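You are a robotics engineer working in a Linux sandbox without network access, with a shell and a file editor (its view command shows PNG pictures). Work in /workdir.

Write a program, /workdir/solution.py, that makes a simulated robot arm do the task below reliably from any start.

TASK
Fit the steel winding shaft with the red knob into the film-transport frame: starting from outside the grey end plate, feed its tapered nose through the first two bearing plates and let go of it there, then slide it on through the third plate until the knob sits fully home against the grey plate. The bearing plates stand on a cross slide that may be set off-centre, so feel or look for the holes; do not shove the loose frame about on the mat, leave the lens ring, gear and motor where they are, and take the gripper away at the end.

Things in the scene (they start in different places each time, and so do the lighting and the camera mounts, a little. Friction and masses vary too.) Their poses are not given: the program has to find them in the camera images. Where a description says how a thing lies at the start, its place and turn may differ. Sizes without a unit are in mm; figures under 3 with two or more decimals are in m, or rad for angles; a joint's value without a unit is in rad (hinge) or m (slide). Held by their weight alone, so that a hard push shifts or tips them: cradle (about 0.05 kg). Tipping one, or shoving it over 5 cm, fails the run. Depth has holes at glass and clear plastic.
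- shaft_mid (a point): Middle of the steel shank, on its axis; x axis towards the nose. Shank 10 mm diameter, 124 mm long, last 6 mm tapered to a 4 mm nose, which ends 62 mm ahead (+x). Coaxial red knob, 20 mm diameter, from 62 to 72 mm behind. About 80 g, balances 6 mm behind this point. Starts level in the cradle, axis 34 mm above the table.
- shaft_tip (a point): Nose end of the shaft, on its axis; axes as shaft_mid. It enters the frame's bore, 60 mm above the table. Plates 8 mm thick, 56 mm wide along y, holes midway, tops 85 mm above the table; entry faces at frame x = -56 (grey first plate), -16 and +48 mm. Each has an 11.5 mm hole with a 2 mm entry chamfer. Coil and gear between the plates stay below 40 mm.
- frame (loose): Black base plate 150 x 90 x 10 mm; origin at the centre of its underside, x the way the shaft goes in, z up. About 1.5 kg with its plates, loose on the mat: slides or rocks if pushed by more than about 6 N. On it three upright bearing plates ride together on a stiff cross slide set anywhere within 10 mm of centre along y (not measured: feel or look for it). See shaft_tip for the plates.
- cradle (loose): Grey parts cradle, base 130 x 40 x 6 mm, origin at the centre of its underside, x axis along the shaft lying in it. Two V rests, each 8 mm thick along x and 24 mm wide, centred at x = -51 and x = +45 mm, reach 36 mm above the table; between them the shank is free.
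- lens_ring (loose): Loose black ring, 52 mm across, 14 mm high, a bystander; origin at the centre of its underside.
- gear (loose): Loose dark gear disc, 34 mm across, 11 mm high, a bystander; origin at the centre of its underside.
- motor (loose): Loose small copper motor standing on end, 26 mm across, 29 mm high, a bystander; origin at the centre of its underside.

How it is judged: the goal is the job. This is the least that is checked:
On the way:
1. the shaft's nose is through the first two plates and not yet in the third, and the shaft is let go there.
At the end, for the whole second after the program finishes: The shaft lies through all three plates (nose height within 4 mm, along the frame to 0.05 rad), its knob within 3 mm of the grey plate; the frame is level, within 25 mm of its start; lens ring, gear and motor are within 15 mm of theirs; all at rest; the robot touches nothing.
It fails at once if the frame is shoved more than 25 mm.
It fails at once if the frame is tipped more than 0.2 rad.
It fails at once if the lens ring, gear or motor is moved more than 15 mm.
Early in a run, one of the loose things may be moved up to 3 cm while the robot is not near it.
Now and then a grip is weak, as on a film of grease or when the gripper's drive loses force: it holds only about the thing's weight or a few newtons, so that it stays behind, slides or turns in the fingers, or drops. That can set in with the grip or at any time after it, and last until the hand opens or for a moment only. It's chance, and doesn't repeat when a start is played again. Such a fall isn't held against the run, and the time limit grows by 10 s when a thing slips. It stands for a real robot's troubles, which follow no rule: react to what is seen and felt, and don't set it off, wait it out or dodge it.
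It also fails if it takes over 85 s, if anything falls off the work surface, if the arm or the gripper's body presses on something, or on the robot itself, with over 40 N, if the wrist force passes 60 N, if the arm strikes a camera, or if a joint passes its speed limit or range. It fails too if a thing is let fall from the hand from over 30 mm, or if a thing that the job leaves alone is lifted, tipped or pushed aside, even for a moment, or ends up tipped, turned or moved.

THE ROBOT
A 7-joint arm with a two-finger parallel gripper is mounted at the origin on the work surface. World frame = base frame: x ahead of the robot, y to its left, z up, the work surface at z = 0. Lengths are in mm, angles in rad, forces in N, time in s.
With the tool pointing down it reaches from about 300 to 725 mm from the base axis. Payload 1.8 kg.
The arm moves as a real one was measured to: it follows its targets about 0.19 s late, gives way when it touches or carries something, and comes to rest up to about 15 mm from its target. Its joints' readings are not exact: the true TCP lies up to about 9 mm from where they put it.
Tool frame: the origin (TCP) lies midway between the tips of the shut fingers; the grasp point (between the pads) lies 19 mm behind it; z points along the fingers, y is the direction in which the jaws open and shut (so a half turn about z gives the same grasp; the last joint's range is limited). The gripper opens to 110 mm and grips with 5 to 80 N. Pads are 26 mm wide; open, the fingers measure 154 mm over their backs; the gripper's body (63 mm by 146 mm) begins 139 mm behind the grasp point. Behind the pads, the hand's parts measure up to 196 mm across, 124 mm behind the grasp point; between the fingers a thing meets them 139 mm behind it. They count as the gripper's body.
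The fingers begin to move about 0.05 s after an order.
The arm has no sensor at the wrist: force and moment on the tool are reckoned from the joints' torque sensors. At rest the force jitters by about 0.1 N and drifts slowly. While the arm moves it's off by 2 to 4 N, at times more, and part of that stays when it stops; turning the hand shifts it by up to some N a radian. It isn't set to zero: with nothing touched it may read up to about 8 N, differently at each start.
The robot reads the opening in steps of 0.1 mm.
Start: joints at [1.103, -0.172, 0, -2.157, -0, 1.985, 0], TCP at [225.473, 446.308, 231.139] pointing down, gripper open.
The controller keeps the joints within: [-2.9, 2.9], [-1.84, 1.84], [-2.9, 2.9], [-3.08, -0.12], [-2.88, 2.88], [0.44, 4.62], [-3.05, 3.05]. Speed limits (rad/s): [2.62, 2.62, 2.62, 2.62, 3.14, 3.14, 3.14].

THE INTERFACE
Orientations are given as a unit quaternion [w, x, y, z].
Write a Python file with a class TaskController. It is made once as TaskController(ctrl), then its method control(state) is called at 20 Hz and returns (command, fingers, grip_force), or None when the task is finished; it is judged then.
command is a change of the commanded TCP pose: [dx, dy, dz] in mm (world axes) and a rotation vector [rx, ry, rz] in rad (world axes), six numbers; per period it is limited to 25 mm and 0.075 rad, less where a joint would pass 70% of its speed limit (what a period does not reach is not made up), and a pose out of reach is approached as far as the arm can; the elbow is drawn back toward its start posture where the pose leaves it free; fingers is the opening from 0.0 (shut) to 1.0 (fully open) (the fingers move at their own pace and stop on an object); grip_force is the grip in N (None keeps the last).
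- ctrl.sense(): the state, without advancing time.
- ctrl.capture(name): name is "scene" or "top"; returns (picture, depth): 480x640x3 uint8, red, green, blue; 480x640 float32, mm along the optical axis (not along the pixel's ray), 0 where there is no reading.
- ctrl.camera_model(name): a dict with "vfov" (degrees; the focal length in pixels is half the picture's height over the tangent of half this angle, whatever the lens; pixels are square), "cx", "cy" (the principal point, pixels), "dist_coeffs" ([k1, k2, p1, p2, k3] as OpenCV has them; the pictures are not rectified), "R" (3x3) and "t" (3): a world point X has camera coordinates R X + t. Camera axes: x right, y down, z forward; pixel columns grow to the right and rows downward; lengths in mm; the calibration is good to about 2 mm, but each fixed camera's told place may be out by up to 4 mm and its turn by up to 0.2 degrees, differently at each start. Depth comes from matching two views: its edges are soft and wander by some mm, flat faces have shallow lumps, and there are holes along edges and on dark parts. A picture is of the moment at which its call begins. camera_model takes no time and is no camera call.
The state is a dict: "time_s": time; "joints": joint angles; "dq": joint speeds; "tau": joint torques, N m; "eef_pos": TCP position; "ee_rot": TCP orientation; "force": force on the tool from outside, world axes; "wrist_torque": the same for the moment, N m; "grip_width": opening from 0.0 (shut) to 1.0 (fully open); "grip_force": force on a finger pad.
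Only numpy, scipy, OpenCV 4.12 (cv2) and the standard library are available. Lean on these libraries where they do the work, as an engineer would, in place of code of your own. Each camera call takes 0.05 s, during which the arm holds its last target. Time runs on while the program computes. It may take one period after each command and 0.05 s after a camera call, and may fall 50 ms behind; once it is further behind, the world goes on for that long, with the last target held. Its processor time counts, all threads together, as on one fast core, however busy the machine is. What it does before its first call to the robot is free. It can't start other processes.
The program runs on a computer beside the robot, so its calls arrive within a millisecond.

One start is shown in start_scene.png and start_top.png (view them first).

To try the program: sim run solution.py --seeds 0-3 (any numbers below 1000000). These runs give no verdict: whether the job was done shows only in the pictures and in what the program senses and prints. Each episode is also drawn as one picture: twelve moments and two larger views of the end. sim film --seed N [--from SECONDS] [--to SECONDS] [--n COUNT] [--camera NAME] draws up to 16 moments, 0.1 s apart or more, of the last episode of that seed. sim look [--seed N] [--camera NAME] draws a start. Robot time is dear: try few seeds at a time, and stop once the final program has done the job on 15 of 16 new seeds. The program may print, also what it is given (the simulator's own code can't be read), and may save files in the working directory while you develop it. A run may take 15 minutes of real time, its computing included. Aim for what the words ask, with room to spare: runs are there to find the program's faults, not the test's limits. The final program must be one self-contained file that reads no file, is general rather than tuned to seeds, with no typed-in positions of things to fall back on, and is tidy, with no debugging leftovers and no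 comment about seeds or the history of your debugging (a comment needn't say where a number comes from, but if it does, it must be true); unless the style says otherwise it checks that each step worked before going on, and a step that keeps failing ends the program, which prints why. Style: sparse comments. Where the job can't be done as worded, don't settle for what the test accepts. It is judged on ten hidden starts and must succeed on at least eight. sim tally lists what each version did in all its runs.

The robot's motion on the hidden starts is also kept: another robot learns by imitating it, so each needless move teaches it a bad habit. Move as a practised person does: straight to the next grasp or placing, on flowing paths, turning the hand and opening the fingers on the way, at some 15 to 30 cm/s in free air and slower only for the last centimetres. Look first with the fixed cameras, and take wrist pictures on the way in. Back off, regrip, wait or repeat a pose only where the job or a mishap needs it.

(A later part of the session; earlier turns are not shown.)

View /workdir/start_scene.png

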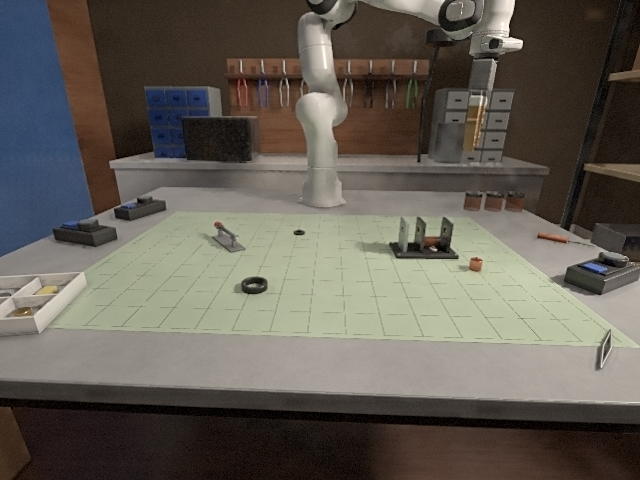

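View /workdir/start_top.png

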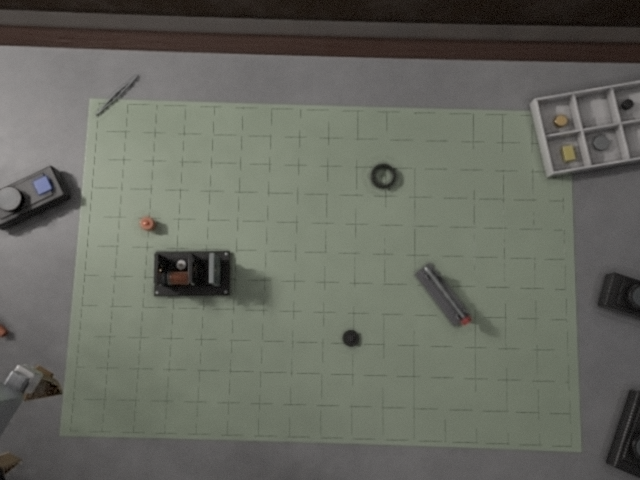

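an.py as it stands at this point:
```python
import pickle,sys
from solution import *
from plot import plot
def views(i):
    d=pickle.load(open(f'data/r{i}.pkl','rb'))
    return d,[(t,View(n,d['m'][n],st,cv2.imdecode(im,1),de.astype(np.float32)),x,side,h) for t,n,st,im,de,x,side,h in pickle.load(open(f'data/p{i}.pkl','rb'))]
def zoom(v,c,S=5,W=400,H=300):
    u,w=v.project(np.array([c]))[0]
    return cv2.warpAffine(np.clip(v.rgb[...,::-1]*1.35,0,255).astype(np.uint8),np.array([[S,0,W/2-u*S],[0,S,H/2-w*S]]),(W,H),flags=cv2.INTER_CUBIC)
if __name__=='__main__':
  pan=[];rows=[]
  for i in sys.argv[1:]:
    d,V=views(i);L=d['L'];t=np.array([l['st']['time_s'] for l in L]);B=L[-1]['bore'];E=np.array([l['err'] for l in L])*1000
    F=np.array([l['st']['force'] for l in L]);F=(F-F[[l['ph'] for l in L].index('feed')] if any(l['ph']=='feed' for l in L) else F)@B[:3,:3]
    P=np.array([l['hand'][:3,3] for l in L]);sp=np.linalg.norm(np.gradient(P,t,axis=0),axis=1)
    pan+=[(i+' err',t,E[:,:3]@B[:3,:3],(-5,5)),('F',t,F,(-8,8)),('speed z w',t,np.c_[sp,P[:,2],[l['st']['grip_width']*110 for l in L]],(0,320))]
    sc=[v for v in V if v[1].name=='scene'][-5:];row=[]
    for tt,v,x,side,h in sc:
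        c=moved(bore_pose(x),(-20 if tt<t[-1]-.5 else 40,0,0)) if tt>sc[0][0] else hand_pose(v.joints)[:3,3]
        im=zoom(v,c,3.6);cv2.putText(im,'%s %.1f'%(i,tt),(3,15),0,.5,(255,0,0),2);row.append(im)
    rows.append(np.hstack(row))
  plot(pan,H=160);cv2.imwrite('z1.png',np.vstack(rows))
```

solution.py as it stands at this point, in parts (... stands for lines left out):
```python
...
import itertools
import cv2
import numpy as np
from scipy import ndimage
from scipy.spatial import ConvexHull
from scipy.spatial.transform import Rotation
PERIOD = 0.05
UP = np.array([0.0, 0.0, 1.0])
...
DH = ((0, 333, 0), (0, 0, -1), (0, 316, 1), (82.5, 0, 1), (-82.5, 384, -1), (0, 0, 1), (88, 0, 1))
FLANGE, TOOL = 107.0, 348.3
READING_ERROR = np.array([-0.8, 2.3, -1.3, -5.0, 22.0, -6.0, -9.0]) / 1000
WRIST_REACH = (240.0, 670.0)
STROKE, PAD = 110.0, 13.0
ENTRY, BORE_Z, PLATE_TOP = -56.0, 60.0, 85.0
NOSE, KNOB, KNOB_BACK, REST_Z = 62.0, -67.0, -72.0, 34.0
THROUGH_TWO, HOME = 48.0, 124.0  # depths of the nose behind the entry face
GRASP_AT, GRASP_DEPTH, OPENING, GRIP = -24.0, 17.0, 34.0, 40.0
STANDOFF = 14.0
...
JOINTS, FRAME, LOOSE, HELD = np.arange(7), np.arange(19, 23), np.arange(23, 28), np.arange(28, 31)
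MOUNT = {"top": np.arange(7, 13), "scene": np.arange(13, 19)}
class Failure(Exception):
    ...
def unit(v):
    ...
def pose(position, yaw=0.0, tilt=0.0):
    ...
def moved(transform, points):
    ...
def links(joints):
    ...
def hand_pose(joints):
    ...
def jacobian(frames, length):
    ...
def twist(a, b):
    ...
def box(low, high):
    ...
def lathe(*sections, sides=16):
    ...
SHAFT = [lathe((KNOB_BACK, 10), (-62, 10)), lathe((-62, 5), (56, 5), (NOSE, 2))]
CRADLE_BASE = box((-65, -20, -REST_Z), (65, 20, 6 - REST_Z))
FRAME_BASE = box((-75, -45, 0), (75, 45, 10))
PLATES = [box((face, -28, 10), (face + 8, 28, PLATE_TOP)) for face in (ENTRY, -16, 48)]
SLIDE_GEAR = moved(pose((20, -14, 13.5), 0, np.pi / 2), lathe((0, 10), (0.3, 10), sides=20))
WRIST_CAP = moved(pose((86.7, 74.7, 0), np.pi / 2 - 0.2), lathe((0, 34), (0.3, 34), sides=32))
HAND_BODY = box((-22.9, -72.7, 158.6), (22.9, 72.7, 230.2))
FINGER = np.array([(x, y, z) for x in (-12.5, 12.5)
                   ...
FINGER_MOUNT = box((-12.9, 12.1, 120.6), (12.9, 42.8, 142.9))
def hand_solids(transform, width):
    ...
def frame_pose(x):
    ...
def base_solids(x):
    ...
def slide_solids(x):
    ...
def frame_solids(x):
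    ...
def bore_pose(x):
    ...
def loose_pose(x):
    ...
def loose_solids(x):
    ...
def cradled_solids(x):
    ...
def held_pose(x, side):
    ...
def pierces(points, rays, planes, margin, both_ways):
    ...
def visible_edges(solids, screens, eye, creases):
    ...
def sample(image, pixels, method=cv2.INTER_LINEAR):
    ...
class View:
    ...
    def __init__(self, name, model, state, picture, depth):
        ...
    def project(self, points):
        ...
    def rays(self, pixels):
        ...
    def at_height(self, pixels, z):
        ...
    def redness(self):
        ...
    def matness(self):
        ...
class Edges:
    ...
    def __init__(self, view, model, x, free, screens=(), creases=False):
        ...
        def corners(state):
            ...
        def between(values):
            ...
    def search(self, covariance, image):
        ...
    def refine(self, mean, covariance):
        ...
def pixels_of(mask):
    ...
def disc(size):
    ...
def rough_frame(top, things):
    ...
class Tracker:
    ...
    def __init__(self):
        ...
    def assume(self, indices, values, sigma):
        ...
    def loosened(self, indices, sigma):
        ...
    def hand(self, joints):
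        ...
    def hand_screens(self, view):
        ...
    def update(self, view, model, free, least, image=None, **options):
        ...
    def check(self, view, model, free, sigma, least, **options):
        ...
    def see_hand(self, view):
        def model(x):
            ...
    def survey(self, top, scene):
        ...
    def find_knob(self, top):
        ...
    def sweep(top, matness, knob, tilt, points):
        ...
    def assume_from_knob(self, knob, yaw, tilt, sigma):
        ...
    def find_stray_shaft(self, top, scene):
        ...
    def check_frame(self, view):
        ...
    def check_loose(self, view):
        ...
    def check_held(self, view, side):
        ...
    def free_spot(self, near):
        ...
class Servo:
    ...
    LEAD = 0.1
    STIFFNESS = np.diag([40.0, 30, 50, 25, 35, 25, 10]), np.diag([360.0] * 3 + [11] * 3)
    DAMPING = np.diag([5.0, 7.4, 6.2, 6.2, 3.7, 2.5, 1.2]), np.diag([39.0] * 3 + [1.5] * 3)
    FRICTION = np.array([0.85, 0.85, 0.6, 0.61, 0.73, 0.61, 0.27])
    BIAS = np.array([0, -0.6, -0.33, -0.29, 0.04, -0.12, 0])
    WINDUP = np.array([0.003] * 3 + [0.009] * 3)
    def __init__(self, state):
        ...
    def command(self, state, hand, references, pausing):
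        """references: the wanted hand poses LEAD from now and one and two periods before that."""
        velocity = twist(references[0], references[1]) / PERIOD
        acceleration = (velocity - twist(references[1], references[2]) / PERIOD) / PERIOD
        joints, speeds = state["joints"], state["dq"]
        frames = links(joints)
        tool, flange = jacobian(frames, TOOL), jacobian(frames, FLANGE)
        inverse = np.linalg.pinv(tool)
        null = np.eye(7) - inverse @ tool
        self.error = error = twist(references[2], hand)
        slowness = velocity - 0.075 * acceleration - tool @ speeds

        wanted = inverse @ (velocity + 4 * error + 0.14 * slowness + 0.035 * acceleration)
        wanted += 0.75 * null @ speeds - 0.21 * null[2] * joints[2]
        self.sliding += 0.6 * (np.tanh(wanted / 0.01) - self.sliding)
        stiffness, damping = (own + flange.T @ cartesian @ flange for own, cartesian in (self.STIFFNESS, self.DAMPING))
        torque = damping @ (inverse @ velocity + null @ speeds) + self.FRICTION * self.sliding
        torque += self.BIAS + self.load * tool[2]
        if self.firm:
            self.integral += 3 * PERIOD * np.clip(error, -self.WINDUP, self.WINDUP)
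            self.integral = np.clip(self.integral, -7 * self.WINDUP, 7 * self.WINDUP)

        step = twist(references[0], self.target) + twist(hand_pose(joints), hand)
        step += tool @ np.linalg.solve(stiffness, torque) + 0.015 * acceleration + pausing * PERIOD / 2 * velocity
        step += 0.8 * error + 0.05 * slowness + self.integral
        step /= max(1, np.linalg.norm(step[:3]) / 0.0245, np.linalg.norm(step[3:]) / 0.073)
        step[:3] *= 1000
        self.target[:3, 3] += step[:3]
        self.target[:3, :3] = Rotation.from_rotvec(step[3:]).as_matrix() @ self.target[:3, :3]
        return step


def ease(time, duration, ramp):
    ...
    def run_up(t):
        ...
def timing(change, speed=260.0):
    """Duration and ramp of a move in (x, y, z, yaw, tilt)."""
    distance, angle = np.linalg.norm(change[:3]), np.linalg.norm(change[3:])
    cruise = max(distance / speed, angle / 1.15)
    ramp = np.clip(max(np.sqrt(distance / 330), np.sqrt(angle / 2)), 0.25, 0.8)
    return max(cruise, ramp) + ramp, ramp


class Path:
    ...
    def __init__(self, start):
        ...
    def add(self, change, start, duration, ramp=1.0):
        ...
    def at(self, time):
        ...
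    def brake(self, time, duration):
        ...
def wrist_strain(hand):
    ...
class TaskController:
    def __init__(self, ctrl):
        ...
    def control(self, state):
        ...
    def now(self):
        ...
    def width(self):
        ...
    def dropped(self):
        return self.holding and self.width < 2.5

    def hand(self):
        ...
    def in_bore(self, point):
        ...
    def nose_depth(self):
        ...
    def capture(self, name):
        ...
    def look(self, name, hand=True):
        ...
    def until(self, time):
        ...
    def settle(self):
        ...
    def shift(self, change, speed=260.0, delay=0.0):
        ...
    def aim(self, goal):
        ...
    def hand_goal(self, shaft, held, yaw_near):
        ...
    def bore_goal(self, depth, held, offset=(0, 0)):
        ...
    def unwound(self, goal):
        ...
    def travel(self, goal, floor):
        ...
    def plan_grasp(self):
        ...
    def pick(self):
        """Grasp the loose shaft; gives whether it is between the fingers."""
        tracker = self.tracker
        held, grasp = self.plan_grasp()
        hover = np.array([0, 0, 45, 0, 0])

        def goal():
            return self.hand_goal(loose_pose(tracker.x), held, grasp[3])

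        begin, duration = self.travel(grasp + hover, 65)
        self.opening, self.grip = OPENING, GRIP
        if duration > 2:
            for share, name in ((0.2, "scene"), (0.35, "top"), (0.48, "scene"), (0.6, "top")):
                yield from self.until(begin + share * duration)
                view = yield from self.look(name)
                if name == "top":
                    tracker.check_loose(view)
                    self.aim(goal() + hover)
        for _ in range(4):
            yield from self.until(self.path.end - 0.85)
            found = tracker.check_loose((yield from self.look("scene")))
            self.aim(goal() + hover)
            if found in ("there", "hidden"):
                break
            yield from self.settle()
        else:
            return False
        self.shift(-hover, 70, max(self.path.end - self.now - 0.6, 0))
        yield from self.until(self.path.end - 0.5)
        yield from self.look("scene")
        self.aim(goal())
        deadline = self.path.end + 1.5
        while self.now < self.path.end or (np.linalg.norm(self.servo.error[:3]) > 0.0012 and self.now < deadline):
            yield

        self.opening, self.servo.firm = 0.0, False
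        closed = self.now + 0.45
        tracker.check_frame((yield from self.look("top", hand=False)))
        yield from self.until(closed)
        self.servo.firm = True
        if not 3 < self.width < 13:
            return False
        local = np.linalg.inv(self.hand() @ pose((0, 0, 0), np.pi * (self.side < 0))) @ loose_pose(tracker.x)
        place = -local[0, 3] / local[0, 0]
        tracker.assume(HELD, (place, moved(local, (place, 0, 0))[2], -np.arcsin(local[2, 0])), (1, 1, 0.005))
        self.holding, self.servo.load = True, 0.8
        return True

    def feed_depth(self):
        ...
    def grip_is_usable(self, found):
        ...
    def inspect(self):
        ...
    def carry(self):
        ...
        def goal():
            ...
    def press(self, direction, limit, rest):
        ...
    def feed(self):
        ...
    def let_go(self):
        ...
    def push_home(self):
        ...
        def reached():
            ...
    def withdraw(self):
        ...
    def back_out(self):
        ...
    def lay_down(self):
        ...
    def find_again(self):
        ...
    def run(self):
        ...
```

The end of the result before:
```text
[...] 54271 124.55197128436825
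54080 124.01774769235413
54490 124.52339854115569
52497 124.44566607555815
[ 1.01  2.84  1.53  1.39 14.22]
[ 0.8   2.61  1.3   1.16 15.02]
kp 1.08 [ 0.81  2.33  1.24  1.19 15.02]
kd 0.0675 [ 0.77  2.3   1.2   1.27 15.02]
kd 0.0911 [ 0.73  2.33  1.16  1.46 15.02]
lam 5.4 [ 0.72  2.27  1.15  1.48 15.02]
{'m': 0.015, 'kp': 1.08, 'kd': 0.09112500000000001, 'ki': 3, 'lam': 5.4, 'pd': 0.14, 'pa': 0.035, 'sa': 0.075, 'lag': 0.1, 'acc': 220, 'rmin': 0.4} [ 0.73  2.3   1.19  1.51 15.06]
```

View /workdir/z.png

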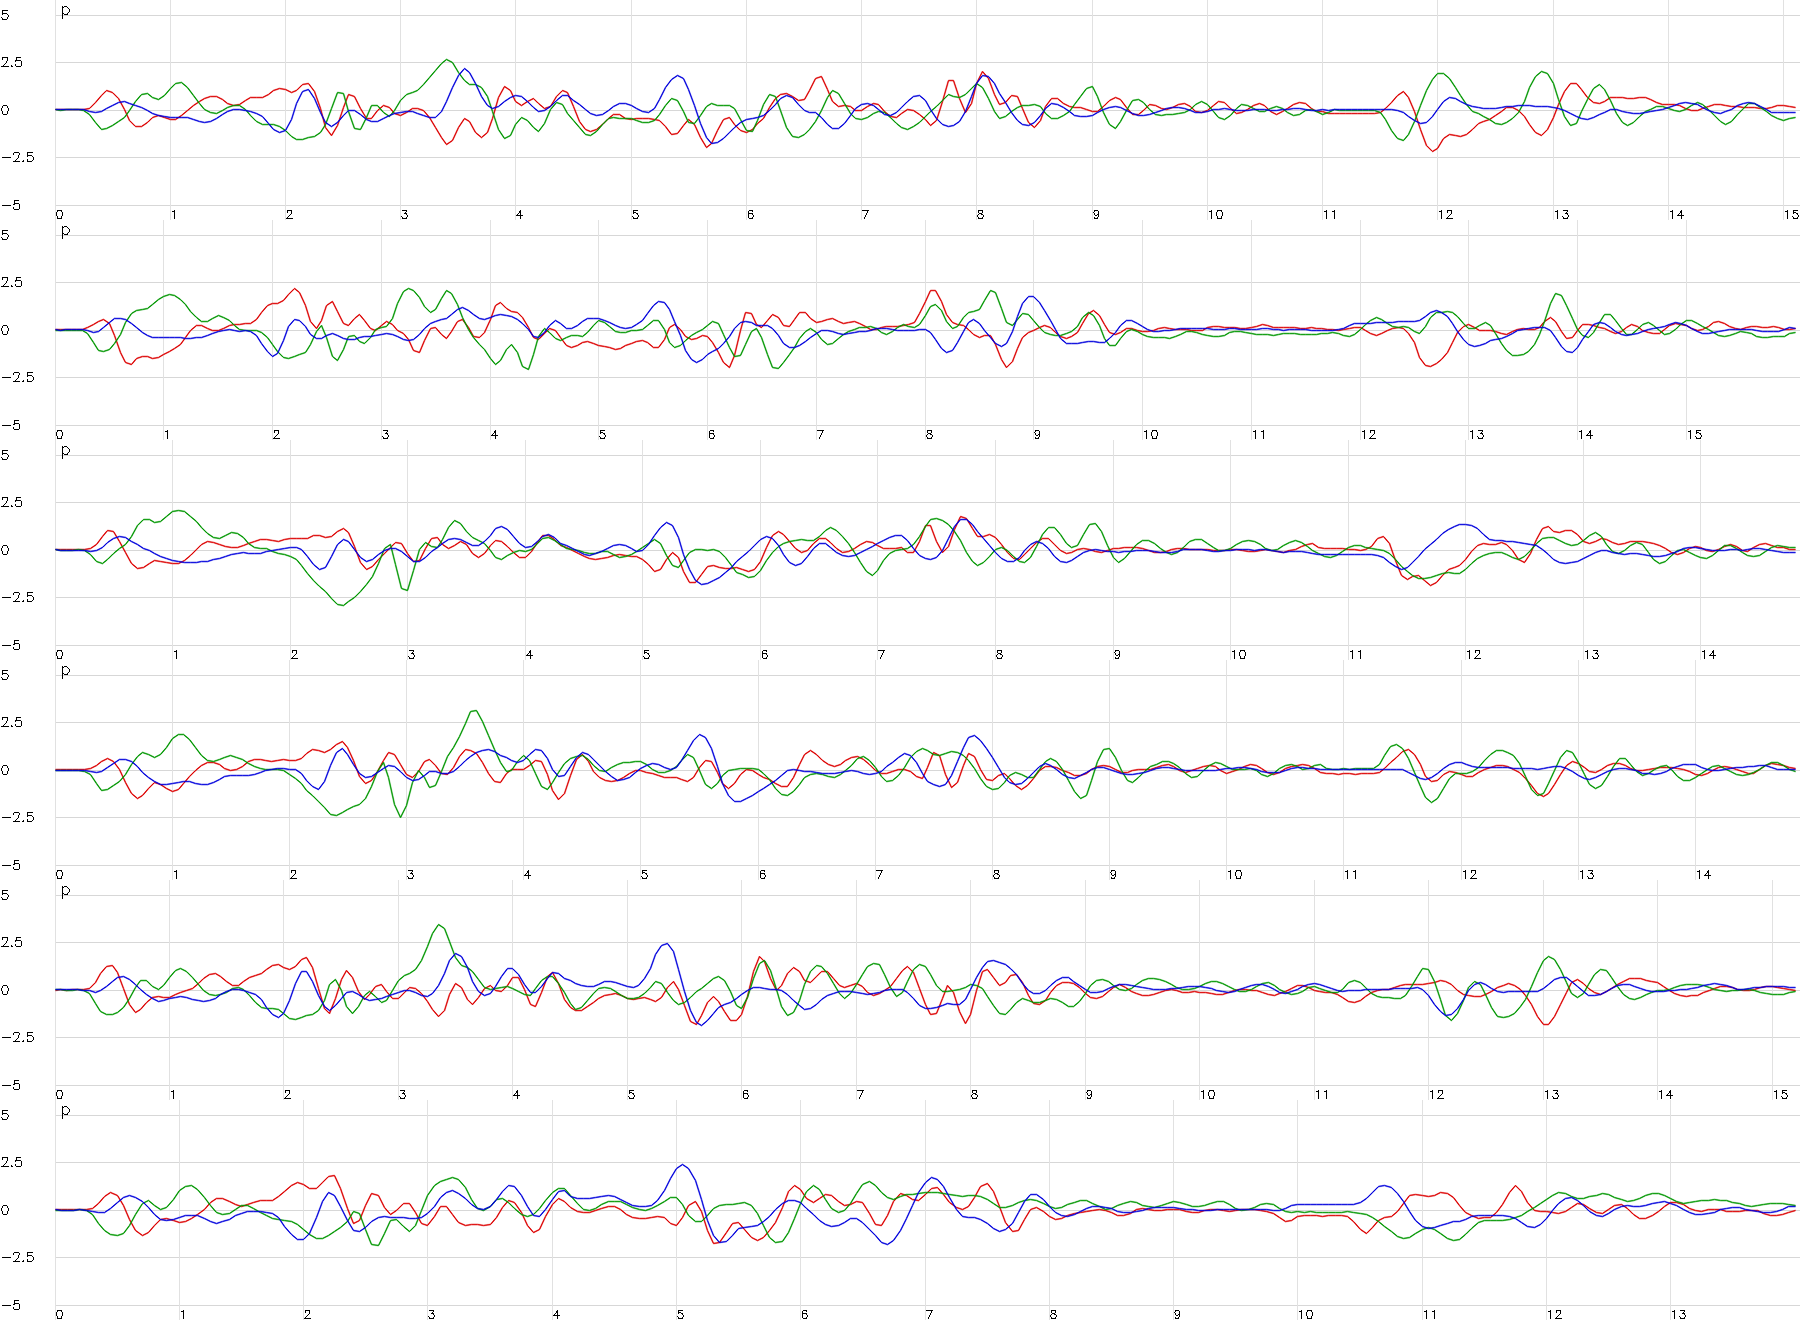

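```bash
cd /workdir; python3 - <<'E'
t=open('solution.py').read()
def rep(a,b):
    global t
    assert t.count(a)==1,a
    t=t.replace(a,b)
rep("0.8 * error + 0.05 * slowness","0.9 * error + 0.08 * slowness")
rep("distance / 330), np.sqrt(angle / 2)), 0.25, 0.8)","distance / 220), np.sqrt(angle / 2)), 0.4, 0.85)")
rep("self.width < 2.5","self.width < 1.2")
rep("if not 3 < self.width < 13:","if not 2 < self.width < 13:")
open('solution.py','w').write(t)
E
cat > t14.py <<'E'
from an import *
import time,copy
np.set_printoptions(precision=2,suppress=True,linewidth=220)
r=np.random.default_rng(0);R={}
for i in sys.argv[1:]:
    d,V=views(i);print('empty width',d['L'][-1]['st']['grip_width']*110)
    first_hold=min(v[0] for v in V if v[4]);rel=max(v[0] for v in V if v[4])
    for k,(t,v,x,side,h) in enumerate(V[2:-2],2):
        x=V[k+1][2].copy() if V[k+1][4]==h else x
        for what in ('frame','loose','held'):
            if (what=='loose' and t>first_hold-1.5) or (what=='held' and (not h or v.name=='top')) or (what=='frame' and t<first_hold-1.5): continue
            for n in range(6):
                T=Tracker();T.x=x.copy();T.covariance=d['cov'].copy();a=r.uniform(0,7);m=r.uniform(3,30)
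                if what=='held': idx=HELD;T.x[idx]+=(r.normal(0,4),r.normal(0,2),-r.uniform(0,.28))
                else: idx=FRAME[:3] if what=='frame' else LOOSE[[0,1,3]];T.x[idx]+=(m*np.cos(a),m*np.sin(a),r.uniform(-.15,.15))
                p=T.x[idx]-x[idx];t0=time.time();o=getattr(T,'check_'+what)(*((v,side) if what=='held' else (v,)));dt=time.time()-t0
                e=(T.x[idx]-x[idx])*(1,1,80);good=abs(e).max()<3
                R.setdefault((what,v.name),[]).append((o,good,dt))
                if not good and o!='hidden':print(i,round(t,1),what,v.name,o,p*(1,1,80),e)
from collections import Counter
for k,v in R.items():print(k,Counter((a,bool(b)) for a,b,_ in v),np.mean([c for *_,c in v]).round(3))
E
OMP_NUM_THREADS=1 python3 t14.py 54271 54080 54490 52497
```

```text
empty width 0.4141176470588235
54271 6.9 held scene moved [-1.19 -1.06 -6.04] [-3.38  0.46  0.44]
54271 6.9 held scene moved [  0.35  -2.97 -22.29] [-3.6  -0.09 -0.26]
54271 6.9 held scene moved [  0.19   1.83 -14.96] [-4.02  0.39  0.16]
54271 6.9 held scene moved [-5.9   2.06 -5.54] [-3.78  0.59  0.49]
54271 6.9 held scene moved [-4.17  1.23 -8.86] [-3.86  0.61  0.46]
54271 6.9 held scene moved [ -1.91   2.78 -11.78] [-3.75  0.58  0.46]
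54271 7.2 held scene there [-5.17 -0.94 -1.97] [-5.17 -0.94 -1.97]
54271 7.2 held scene moved [ -3.15   1.16 -17.16] [-3.58  0.52  0.37]
54271 7.2 held scene moved [-2.59  1.36 -7.12] [-3.6   0.68  0.4 ]
54271 7.2 held scene missing [  4.82   3.18 -22.15] [  4.82   3.18 -22.15]
54271 10.7 held scene missing [ 3.07 -1.22 -3.11] [ 3.07 -1.22 -3.11]
empty width 0.4141176470588235
54080 1.2 loose scene there [-3.64 -4.17 -2.61] [-3.64 -4.17 -2.61]
54080 2.3 loose scene there [-2.41 -2.3   5.11] [-2.41 -2.3   5.11]
54080 7.9 held scene there [-4.2   2.29 -1.51] [-4.2   2.29 -1.51]
54080 9.1 held scene missing [  5.42   0.   -21.09] [  5.42   0.   -21.09]
54080 9.1 held scene there [ 2.88 -1.42 -3.2 ] [ 2.88 -1.42 -3.2 ]
54080 9.1 held scene there [-0.53  2.6  -7.26] [-0.53  2.6  -7.26]
empty width 0.4141176470588235
54490 6.5 frame scene there [ 6.29 -1.96  0.4 ] [ 6.29 -1.96  0.4 ]
54490 6.8 held scene there [ 5.68 -0.35 -1.69] [ 5.68 -0.35 -1.69]
54490 6.8 held scene there [-2.76 -1.28 -4.06] [-2.76 -1.28 -4.06]
54490 7.5 held scene there [ 0.94 -1.66 -4.28] [ 0.94 -1.66 -4.28]
54490 7.5 held scene there [-2.22  0.37 -7.32] [-2.22  0.37 -7.32]
54490 7.5 held scene there [ 0.09 -1.84 -4.2 ] [ 0.09 -1.84 -4.2 ]
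54490 10.7 held scene there [ 3.9  -0.1  -1.91] [ 3.9  -0.1  -1.91]
54490 10.7 held scene there [-0.9  -3.15 -4.02] [-0.9  -3.15 -4.02]
empty width 0.4141176470588235
52497 1.0 loose scene there [10.96  0.88 -1.71] [10.96  0.88 -1.71]
52497 1.0 loose scene there [-1.86 -3.27 -3.84] [-1.86 -3.27 -3.84]
52497 1.0 loose scene there [7.59 5.78 7.3 ] [7.59 5.78 7.3 ]
52497 2.0 loose scene there [-1.62 -4.81  6.47] [-1.62 -4.81  6.47]
52497 2.0 loose scene there [-4.35 -4.58  3.41] [-4.35 -4.58  3.41]
52497 3.0 loose scene there [-2.97  1.55  7.87] [-2.97  1.55  7.87]
52497 3.8 loose scene there [  9.59   3.46 -10.41] [  9.59   3.46 -10.41]
52497 6.4 frame scene there [ 2.21 -2.77 -6.33] [ 2.21 -2.77 -6.33]
52497 6.4 held scene there [ 5.53 -2.57 -3.17] [ 5.53 -2.57 -3.17]
52497 10.4 frame scene there [7.4  0.87 0.96] [7.4  0.87 0.96]
52497 10.4 frame scene there [-2.24 -4.72  3.27] [-2.24 -4.72  3.27]
52497 10.4 frame scene there [ 9.92 -4.13  0.51] [ 9.92 -4.13  0.51]
('loose', 'scene') Counter({('moved', True): 87, ('there', False): 9}) 0.04
('loose', 'top') Counter({('moved', True): 48, ('hidden', False): 6}) 0.04
('frame', 'top') Counter({('moved', True): 42}) 0.059
('frame', 'scene') Counter({('moved', True): 73, ('there', False): 5}) 0.044
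('held', 'scene') Counter({('moved', True): 45, ('there', False): 12, ('moved', False): 8, ('hidden', False): 5, ('there', True): 4, ('missing', False): 3, ('hidden', True): 1}) 0.026
```

```bash
cd /workdir; cat > t15.py <<'E'
from an import *
np.set_printoptions(precision=2,suppress=True,linewidth=220)
def chk(s,view,model,free,sigma,least,**o):
    e=Edges(view,model,s.x,free,**o)
    if e.count<20:return 'hidden'
    wide=np.zeros_like(s.covariance);wide[free,free]=np.square(sigma)
    st,gain=e.search(wide,view.rgb);sup=e.refine(s.x,0*wide)[2];e2=Edges(view,model,st,free,**o);x,c,b=e2.refine(s.x,wide)
    s.e=e,e2
    return e.count,np.array([gain,sup,b,np.sqrt(np.mean((e.slopes@(x-s.x))**2))]),(x-s.x)[free]*(1,1,80)
Tracker.check=chk;ims=[]
for i in sys.argv[1:]:
    d,V=views(i);first_hold=min(v[0] for v in V if v[4])
    for k,(t,v,x,side,h) in enumerate(V[2:-2],2):
        x=V[k+1][2].copy() if V[k+1][4]==h else x
        for what in ('frame','loose','held'):
            if (what=='loose' and t>first_hold-1.5) or (what=='held' and (not h or v.name=='top')) or (what=='frame' and t<first_hold-1.5): continue
            T=Tracker();T.x=x.copy();T.covariance=d['cov'].copy();r=getattr(T,'check_'+what)(*((v,side) if what=='held' else (v,)));print(what,v.name,i,round(t,1),r)
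            if what=='held' and r!='hidden':
                c=hand_pose(v.joints)[:3,3]+15*UP;im=zoom(v,c,6,600,260);u=v.project(np.array([c]))[0]
                for p in T.e[0].pixels: cv2.circle(im,tuple(np.round((p-u)*6+(300,130)).astype(int)),1,(255,0,0),-1)
                ims.append(im)
ims+=[ims[0]*0]*(-len(ims)%3);cv2.imwrite('z.png',np.vstack([np.hstack(ims[i:i+3]) for i in range(0,len(ims),3)]))
E
OMP_NUM_THREADS=1 python3 t15.py 54271 54080 54490 52497 | sort -s -k1,2
```

View /workdir/z.png

```text
frame scene 54271 6.9 (np.int64(184), array([0.  , 0.93, 0.93, 0.05]), array([-0.36, -0.05, -0.03]))
frame scene 54271 7.2 (np.int64(184), array([0.  , 0.94, 0.94, 0.07]), array([-0.46, -0.07,  0.  ]))
frame scene 54271 10.7 (np.int64(184), array([0.  , 0.89, 0.88, 0.06]), array([-0.41, -0.01, -0.18]))
frame scene 54080 7.9 (np.int64(184), array([0.  , 0.94, 0.94, 0.06]), array([ 0.03, -0.16,  0.06]))
frame scene 54080 9.1 (np.int64(185), array([0.  , 0.9 , 0.91, 0.07]), array([-0.15, -0.14,  0.08]))
frame scene 54080 12.7 (np.int64(185), array([0.  , 0.92, 0.9 , 0.1 ]), array([-0.44, -0.14, -0.12]))
frame scene 54490 6.5 (np.int64(188), array([0.  , 0.85, 0.88, 0.08]), array([-0.4 ,  0.2 , -0.05]))
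frame scene 54490 6.8 (np.int64(191), array([0.  , 0.84, 0.85, 0.08]), array([-0.53,  0.2 , -0.03]))
frame scene 54490 7.5 (np.int64(191), array([0.  , 0.86, 0.85, 0.07]), array([-0.42,  0.19,  0.03]))
frame scene 54490 10.7 (np.int64(191), array([0.  , 0.85, 0.85, 0.1 ]), array([-0.85, -0.  ,  0.06]))
frame scene 52497 6.4 (np.int64(134), array([0.  , 0.88, 0.87, 0.07]), array([ 0.2 , -0.17,  0.52]))
frame scene 52497 6.9 (np.int64(134), array([0.  , 0.86, 0.84, 0.06]), array([-0.15, -0.12,  0.41]))
frame scene 52497 10.4 (np.int64(134), array([0.  , 0.88, 0.88, 0.06]), array([-0.6 ,  0.05,  0.09]))
frame top 54271 5.1 (np.int64(386), array([0.  , 0.81, 0.81, 0.07]), array([-0.18,  0.09,  0.04]))
frame top 54271 6.3 (np.int64(386), array([0.  , 0.8 , 0.8 , 0.05]), array([-0.14,  0.06,  0.06]))
frame top 54080 6.8 (np.int64(401), array([0.  , 0.69, 0.68, 0.12]), array([-0.31,  0.16,  0.15]))
frame top 54490 4.9 (np.int64(386), array([0.  , 0.73, 0.73, 0.11]), array([-0.3 ,  0.18, -0.02]))
frame top 54490 6.1 (np.int64(386), array([0.  , 0.74, 0.73, 0.15]), array([-0.21,  0.34, -0.11]))
frame top 52497 4.5 (np.int64(377), array([0.  , 0.74, 0.75, 0.06]), array([-0.01, -0.18,  0.08]))
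frame top 52497 5.8 (np.int64(377), array([0.  , 0.74, 0.75, 0.05]), array([-0.07, -0.12,  0.08]))
held scene 54271 6.9 (np.int64(37), array([0.  , 0.69, 0.8 , 0.4 ]), array([-3.66,  0.47,  0.41]))
held scene 54271 7.2 (np.int64(45), array([0.  , 0.57, 0.96, 0.56]), array([-1.92, -0.64,  1.24]))
held scene 54271 10.7 (np.int64(34), array([0.  , 0.75, 0.89, 0.5 ]), array([-2.6 ,  0.19,  0.49]))
held scene 54080 7.9 (np.int64(36), array([0.  , 0.64, 0.67, 0.39]), array([-2.24,  0.92,  0.33]))
held scene 54080 9.1 (np.int64(56), array([0.  , 0.48, 0.5 , 0.26]), array([-1.  , -0.13, -0.56]))
held scene 54080 12.7 (np.int64(44), array([0.  , 0.5 , 0.64, 0.29]), array([-0.42,  0.02,  1.11]))
held scene 54490 6.5 (np.int64(47), array([0.  , 0.88, 0.87, 0.12]), array([-0.74, -0.04,  0.23]))
held scene 54490 6.8 (np.int64(58), array([0.  , 0.87, 0.85, 0.05]), array([-0.03,  0.12,  0.22]))
held scene 54490 7.5 (np.int64(59), array([0.  , 0.76, 0.84, 0.22]), array([ 1.02, -0.16,  0.46]))
held scene 54490 10.7 (np.int64(44), array([0.  , 0.78, 0.87, 0.34]), array([ 1.58, -0.31,  0.11]))
held scene 52497 6.4 (np.int64(36), array([0.  , 0.77, 0.82, 0.17]), array([ 0.16, -0.42,  0.25]))
held scene 52497 6.9 (np.int64(34), array([0.  , 0.89, 0.88, 0.17]), array([-0.72, -0.46,  0.11]))
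held scene 52497 10.4 hidden
loose scene 54271 1.1 (np.int64(77), array([0.  , 0.85, 0.86, 0.09]), array([ 0.48,  0.25, -0.37]))
loose scene 54271 2.3 (np.int64(77), array([0.  , 0.8 , 0.82, 0.1 ]), array([ 0.58,  0.4 , -0.42]))
loose scene 54271 3.5 (np.int64(77), array([0.  , 0.85, 0.82, 0.08]), array([ 0.16,  0.08, -0.43]))
loose scene 54271 4.3 (np.int64(69), array([0.  , 0.89, 0.91, 0.07]), array([ 0.02, -0.07, -0.36]))
loose scene 54080 1.2 (np.int64(77), array([0.  , 0.9 , 0.91, 0.14]), array([ 0.87,  0.15, -0.17]))
loose scene 54080 2.3 (np.int64(77), array([0.  , 0.91, 0.91, 0.13]), array([ 0.88,  0.2 , -0.06]))
loose scene 54080 3.5 (np.int64(77), array([0.  , 0.93, 0.93, 0.13]), array([ 1.11,  0.43, -0.06]))
loose scene 54080 4.3 (np.int64(67), array([0.  , 0.89, 0.88, 0.16]), array([ 1.16,  0.38, -0.26]))
loose scene 54490 1.1 (np.int64(115), array([0.  , 0.81, 0.82, 0.1 ]), array([ 0.59,  0.44, -0.26]))
loose scene 54490 2.2 (np.int64(114), array([0.  , 0.82, 0.84, 0.09]), array([ 0.57,  0.5 , -0.15]))
loose scene 54490 3.4 (np.int64(117), array([0.  , 0.84, 0.85, 0.1 ]), array([ 0.66,  0.55, -0.15]))
loose scene 54490 4.2 (np.int64(95), array([0.  , 0.84, 0.87, 0.11]), array([ 0.34,  0.59, -0.6 ]))
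loose scene 52497 1.0 (np.int64(139), array([0.  , 0.89, 0.89, 0.09]), array([0.55, 0.85, 0.27]))
loose scene 52497 2.0 (np.int64(138), array([0.  , 0.9 , 0.89, 0.11]), array([0.69, 0.95, 0.32]))
loose scene 52497 3.0 (np.int64(137), array([0.  , 0.91, 0.88, 0.12]), array([0.85, 1.06, 0.31]))
loose scene 52497 3.8 (np.int64(117), array([0.  , 0.93, 0.93, 0.15]), array([1.09, 1.18, 0.29]))
loose top 54271 1.7 (np.int64(100), array([0.  , 0.8 , 0.8 , 0.04]), array([0.08, 0.06, 0.13]))
loose top 54271 2.7 (np.int64(101), array([0.  , 0.77, 0.78, 0.03]), array([ 0.06,  0.06, -0.05]))
loose top 54080 1.8 (np.int64(99), array([0.  , 0.89, 0.87, 0.05]), array([-0.  ,  0.13,  0.04]))
loose top 54080 2.8 (np.int64(98), array([0.  , 0.85, 0.83, 0.05]), array([0.07, 0.15, 0.01]))
loose top 54080 5.1 hidden
loose top 54490 1.7 (np.int64(95), array([0.  , 0.71, 0.7 , 0.16]), array([0.29, 0.51, 0.35]))
loose top 54490 2.7 (np.int64(95), array([0.  , 0.75, 0.76, 0.08]), array([0.25, 0.14, 0.03]))
loose top 52497 1.5 (np.int64(101), array([0.  , 0.68, 0.69, 0.06]), array([0.06, 0.13, 0.19]))
loose top 52497 2.4 (np.int64(101), array([0.  , 0.71, 0.7 , 0.04]), array([-0.1 , -0.09,  0.03]))
```

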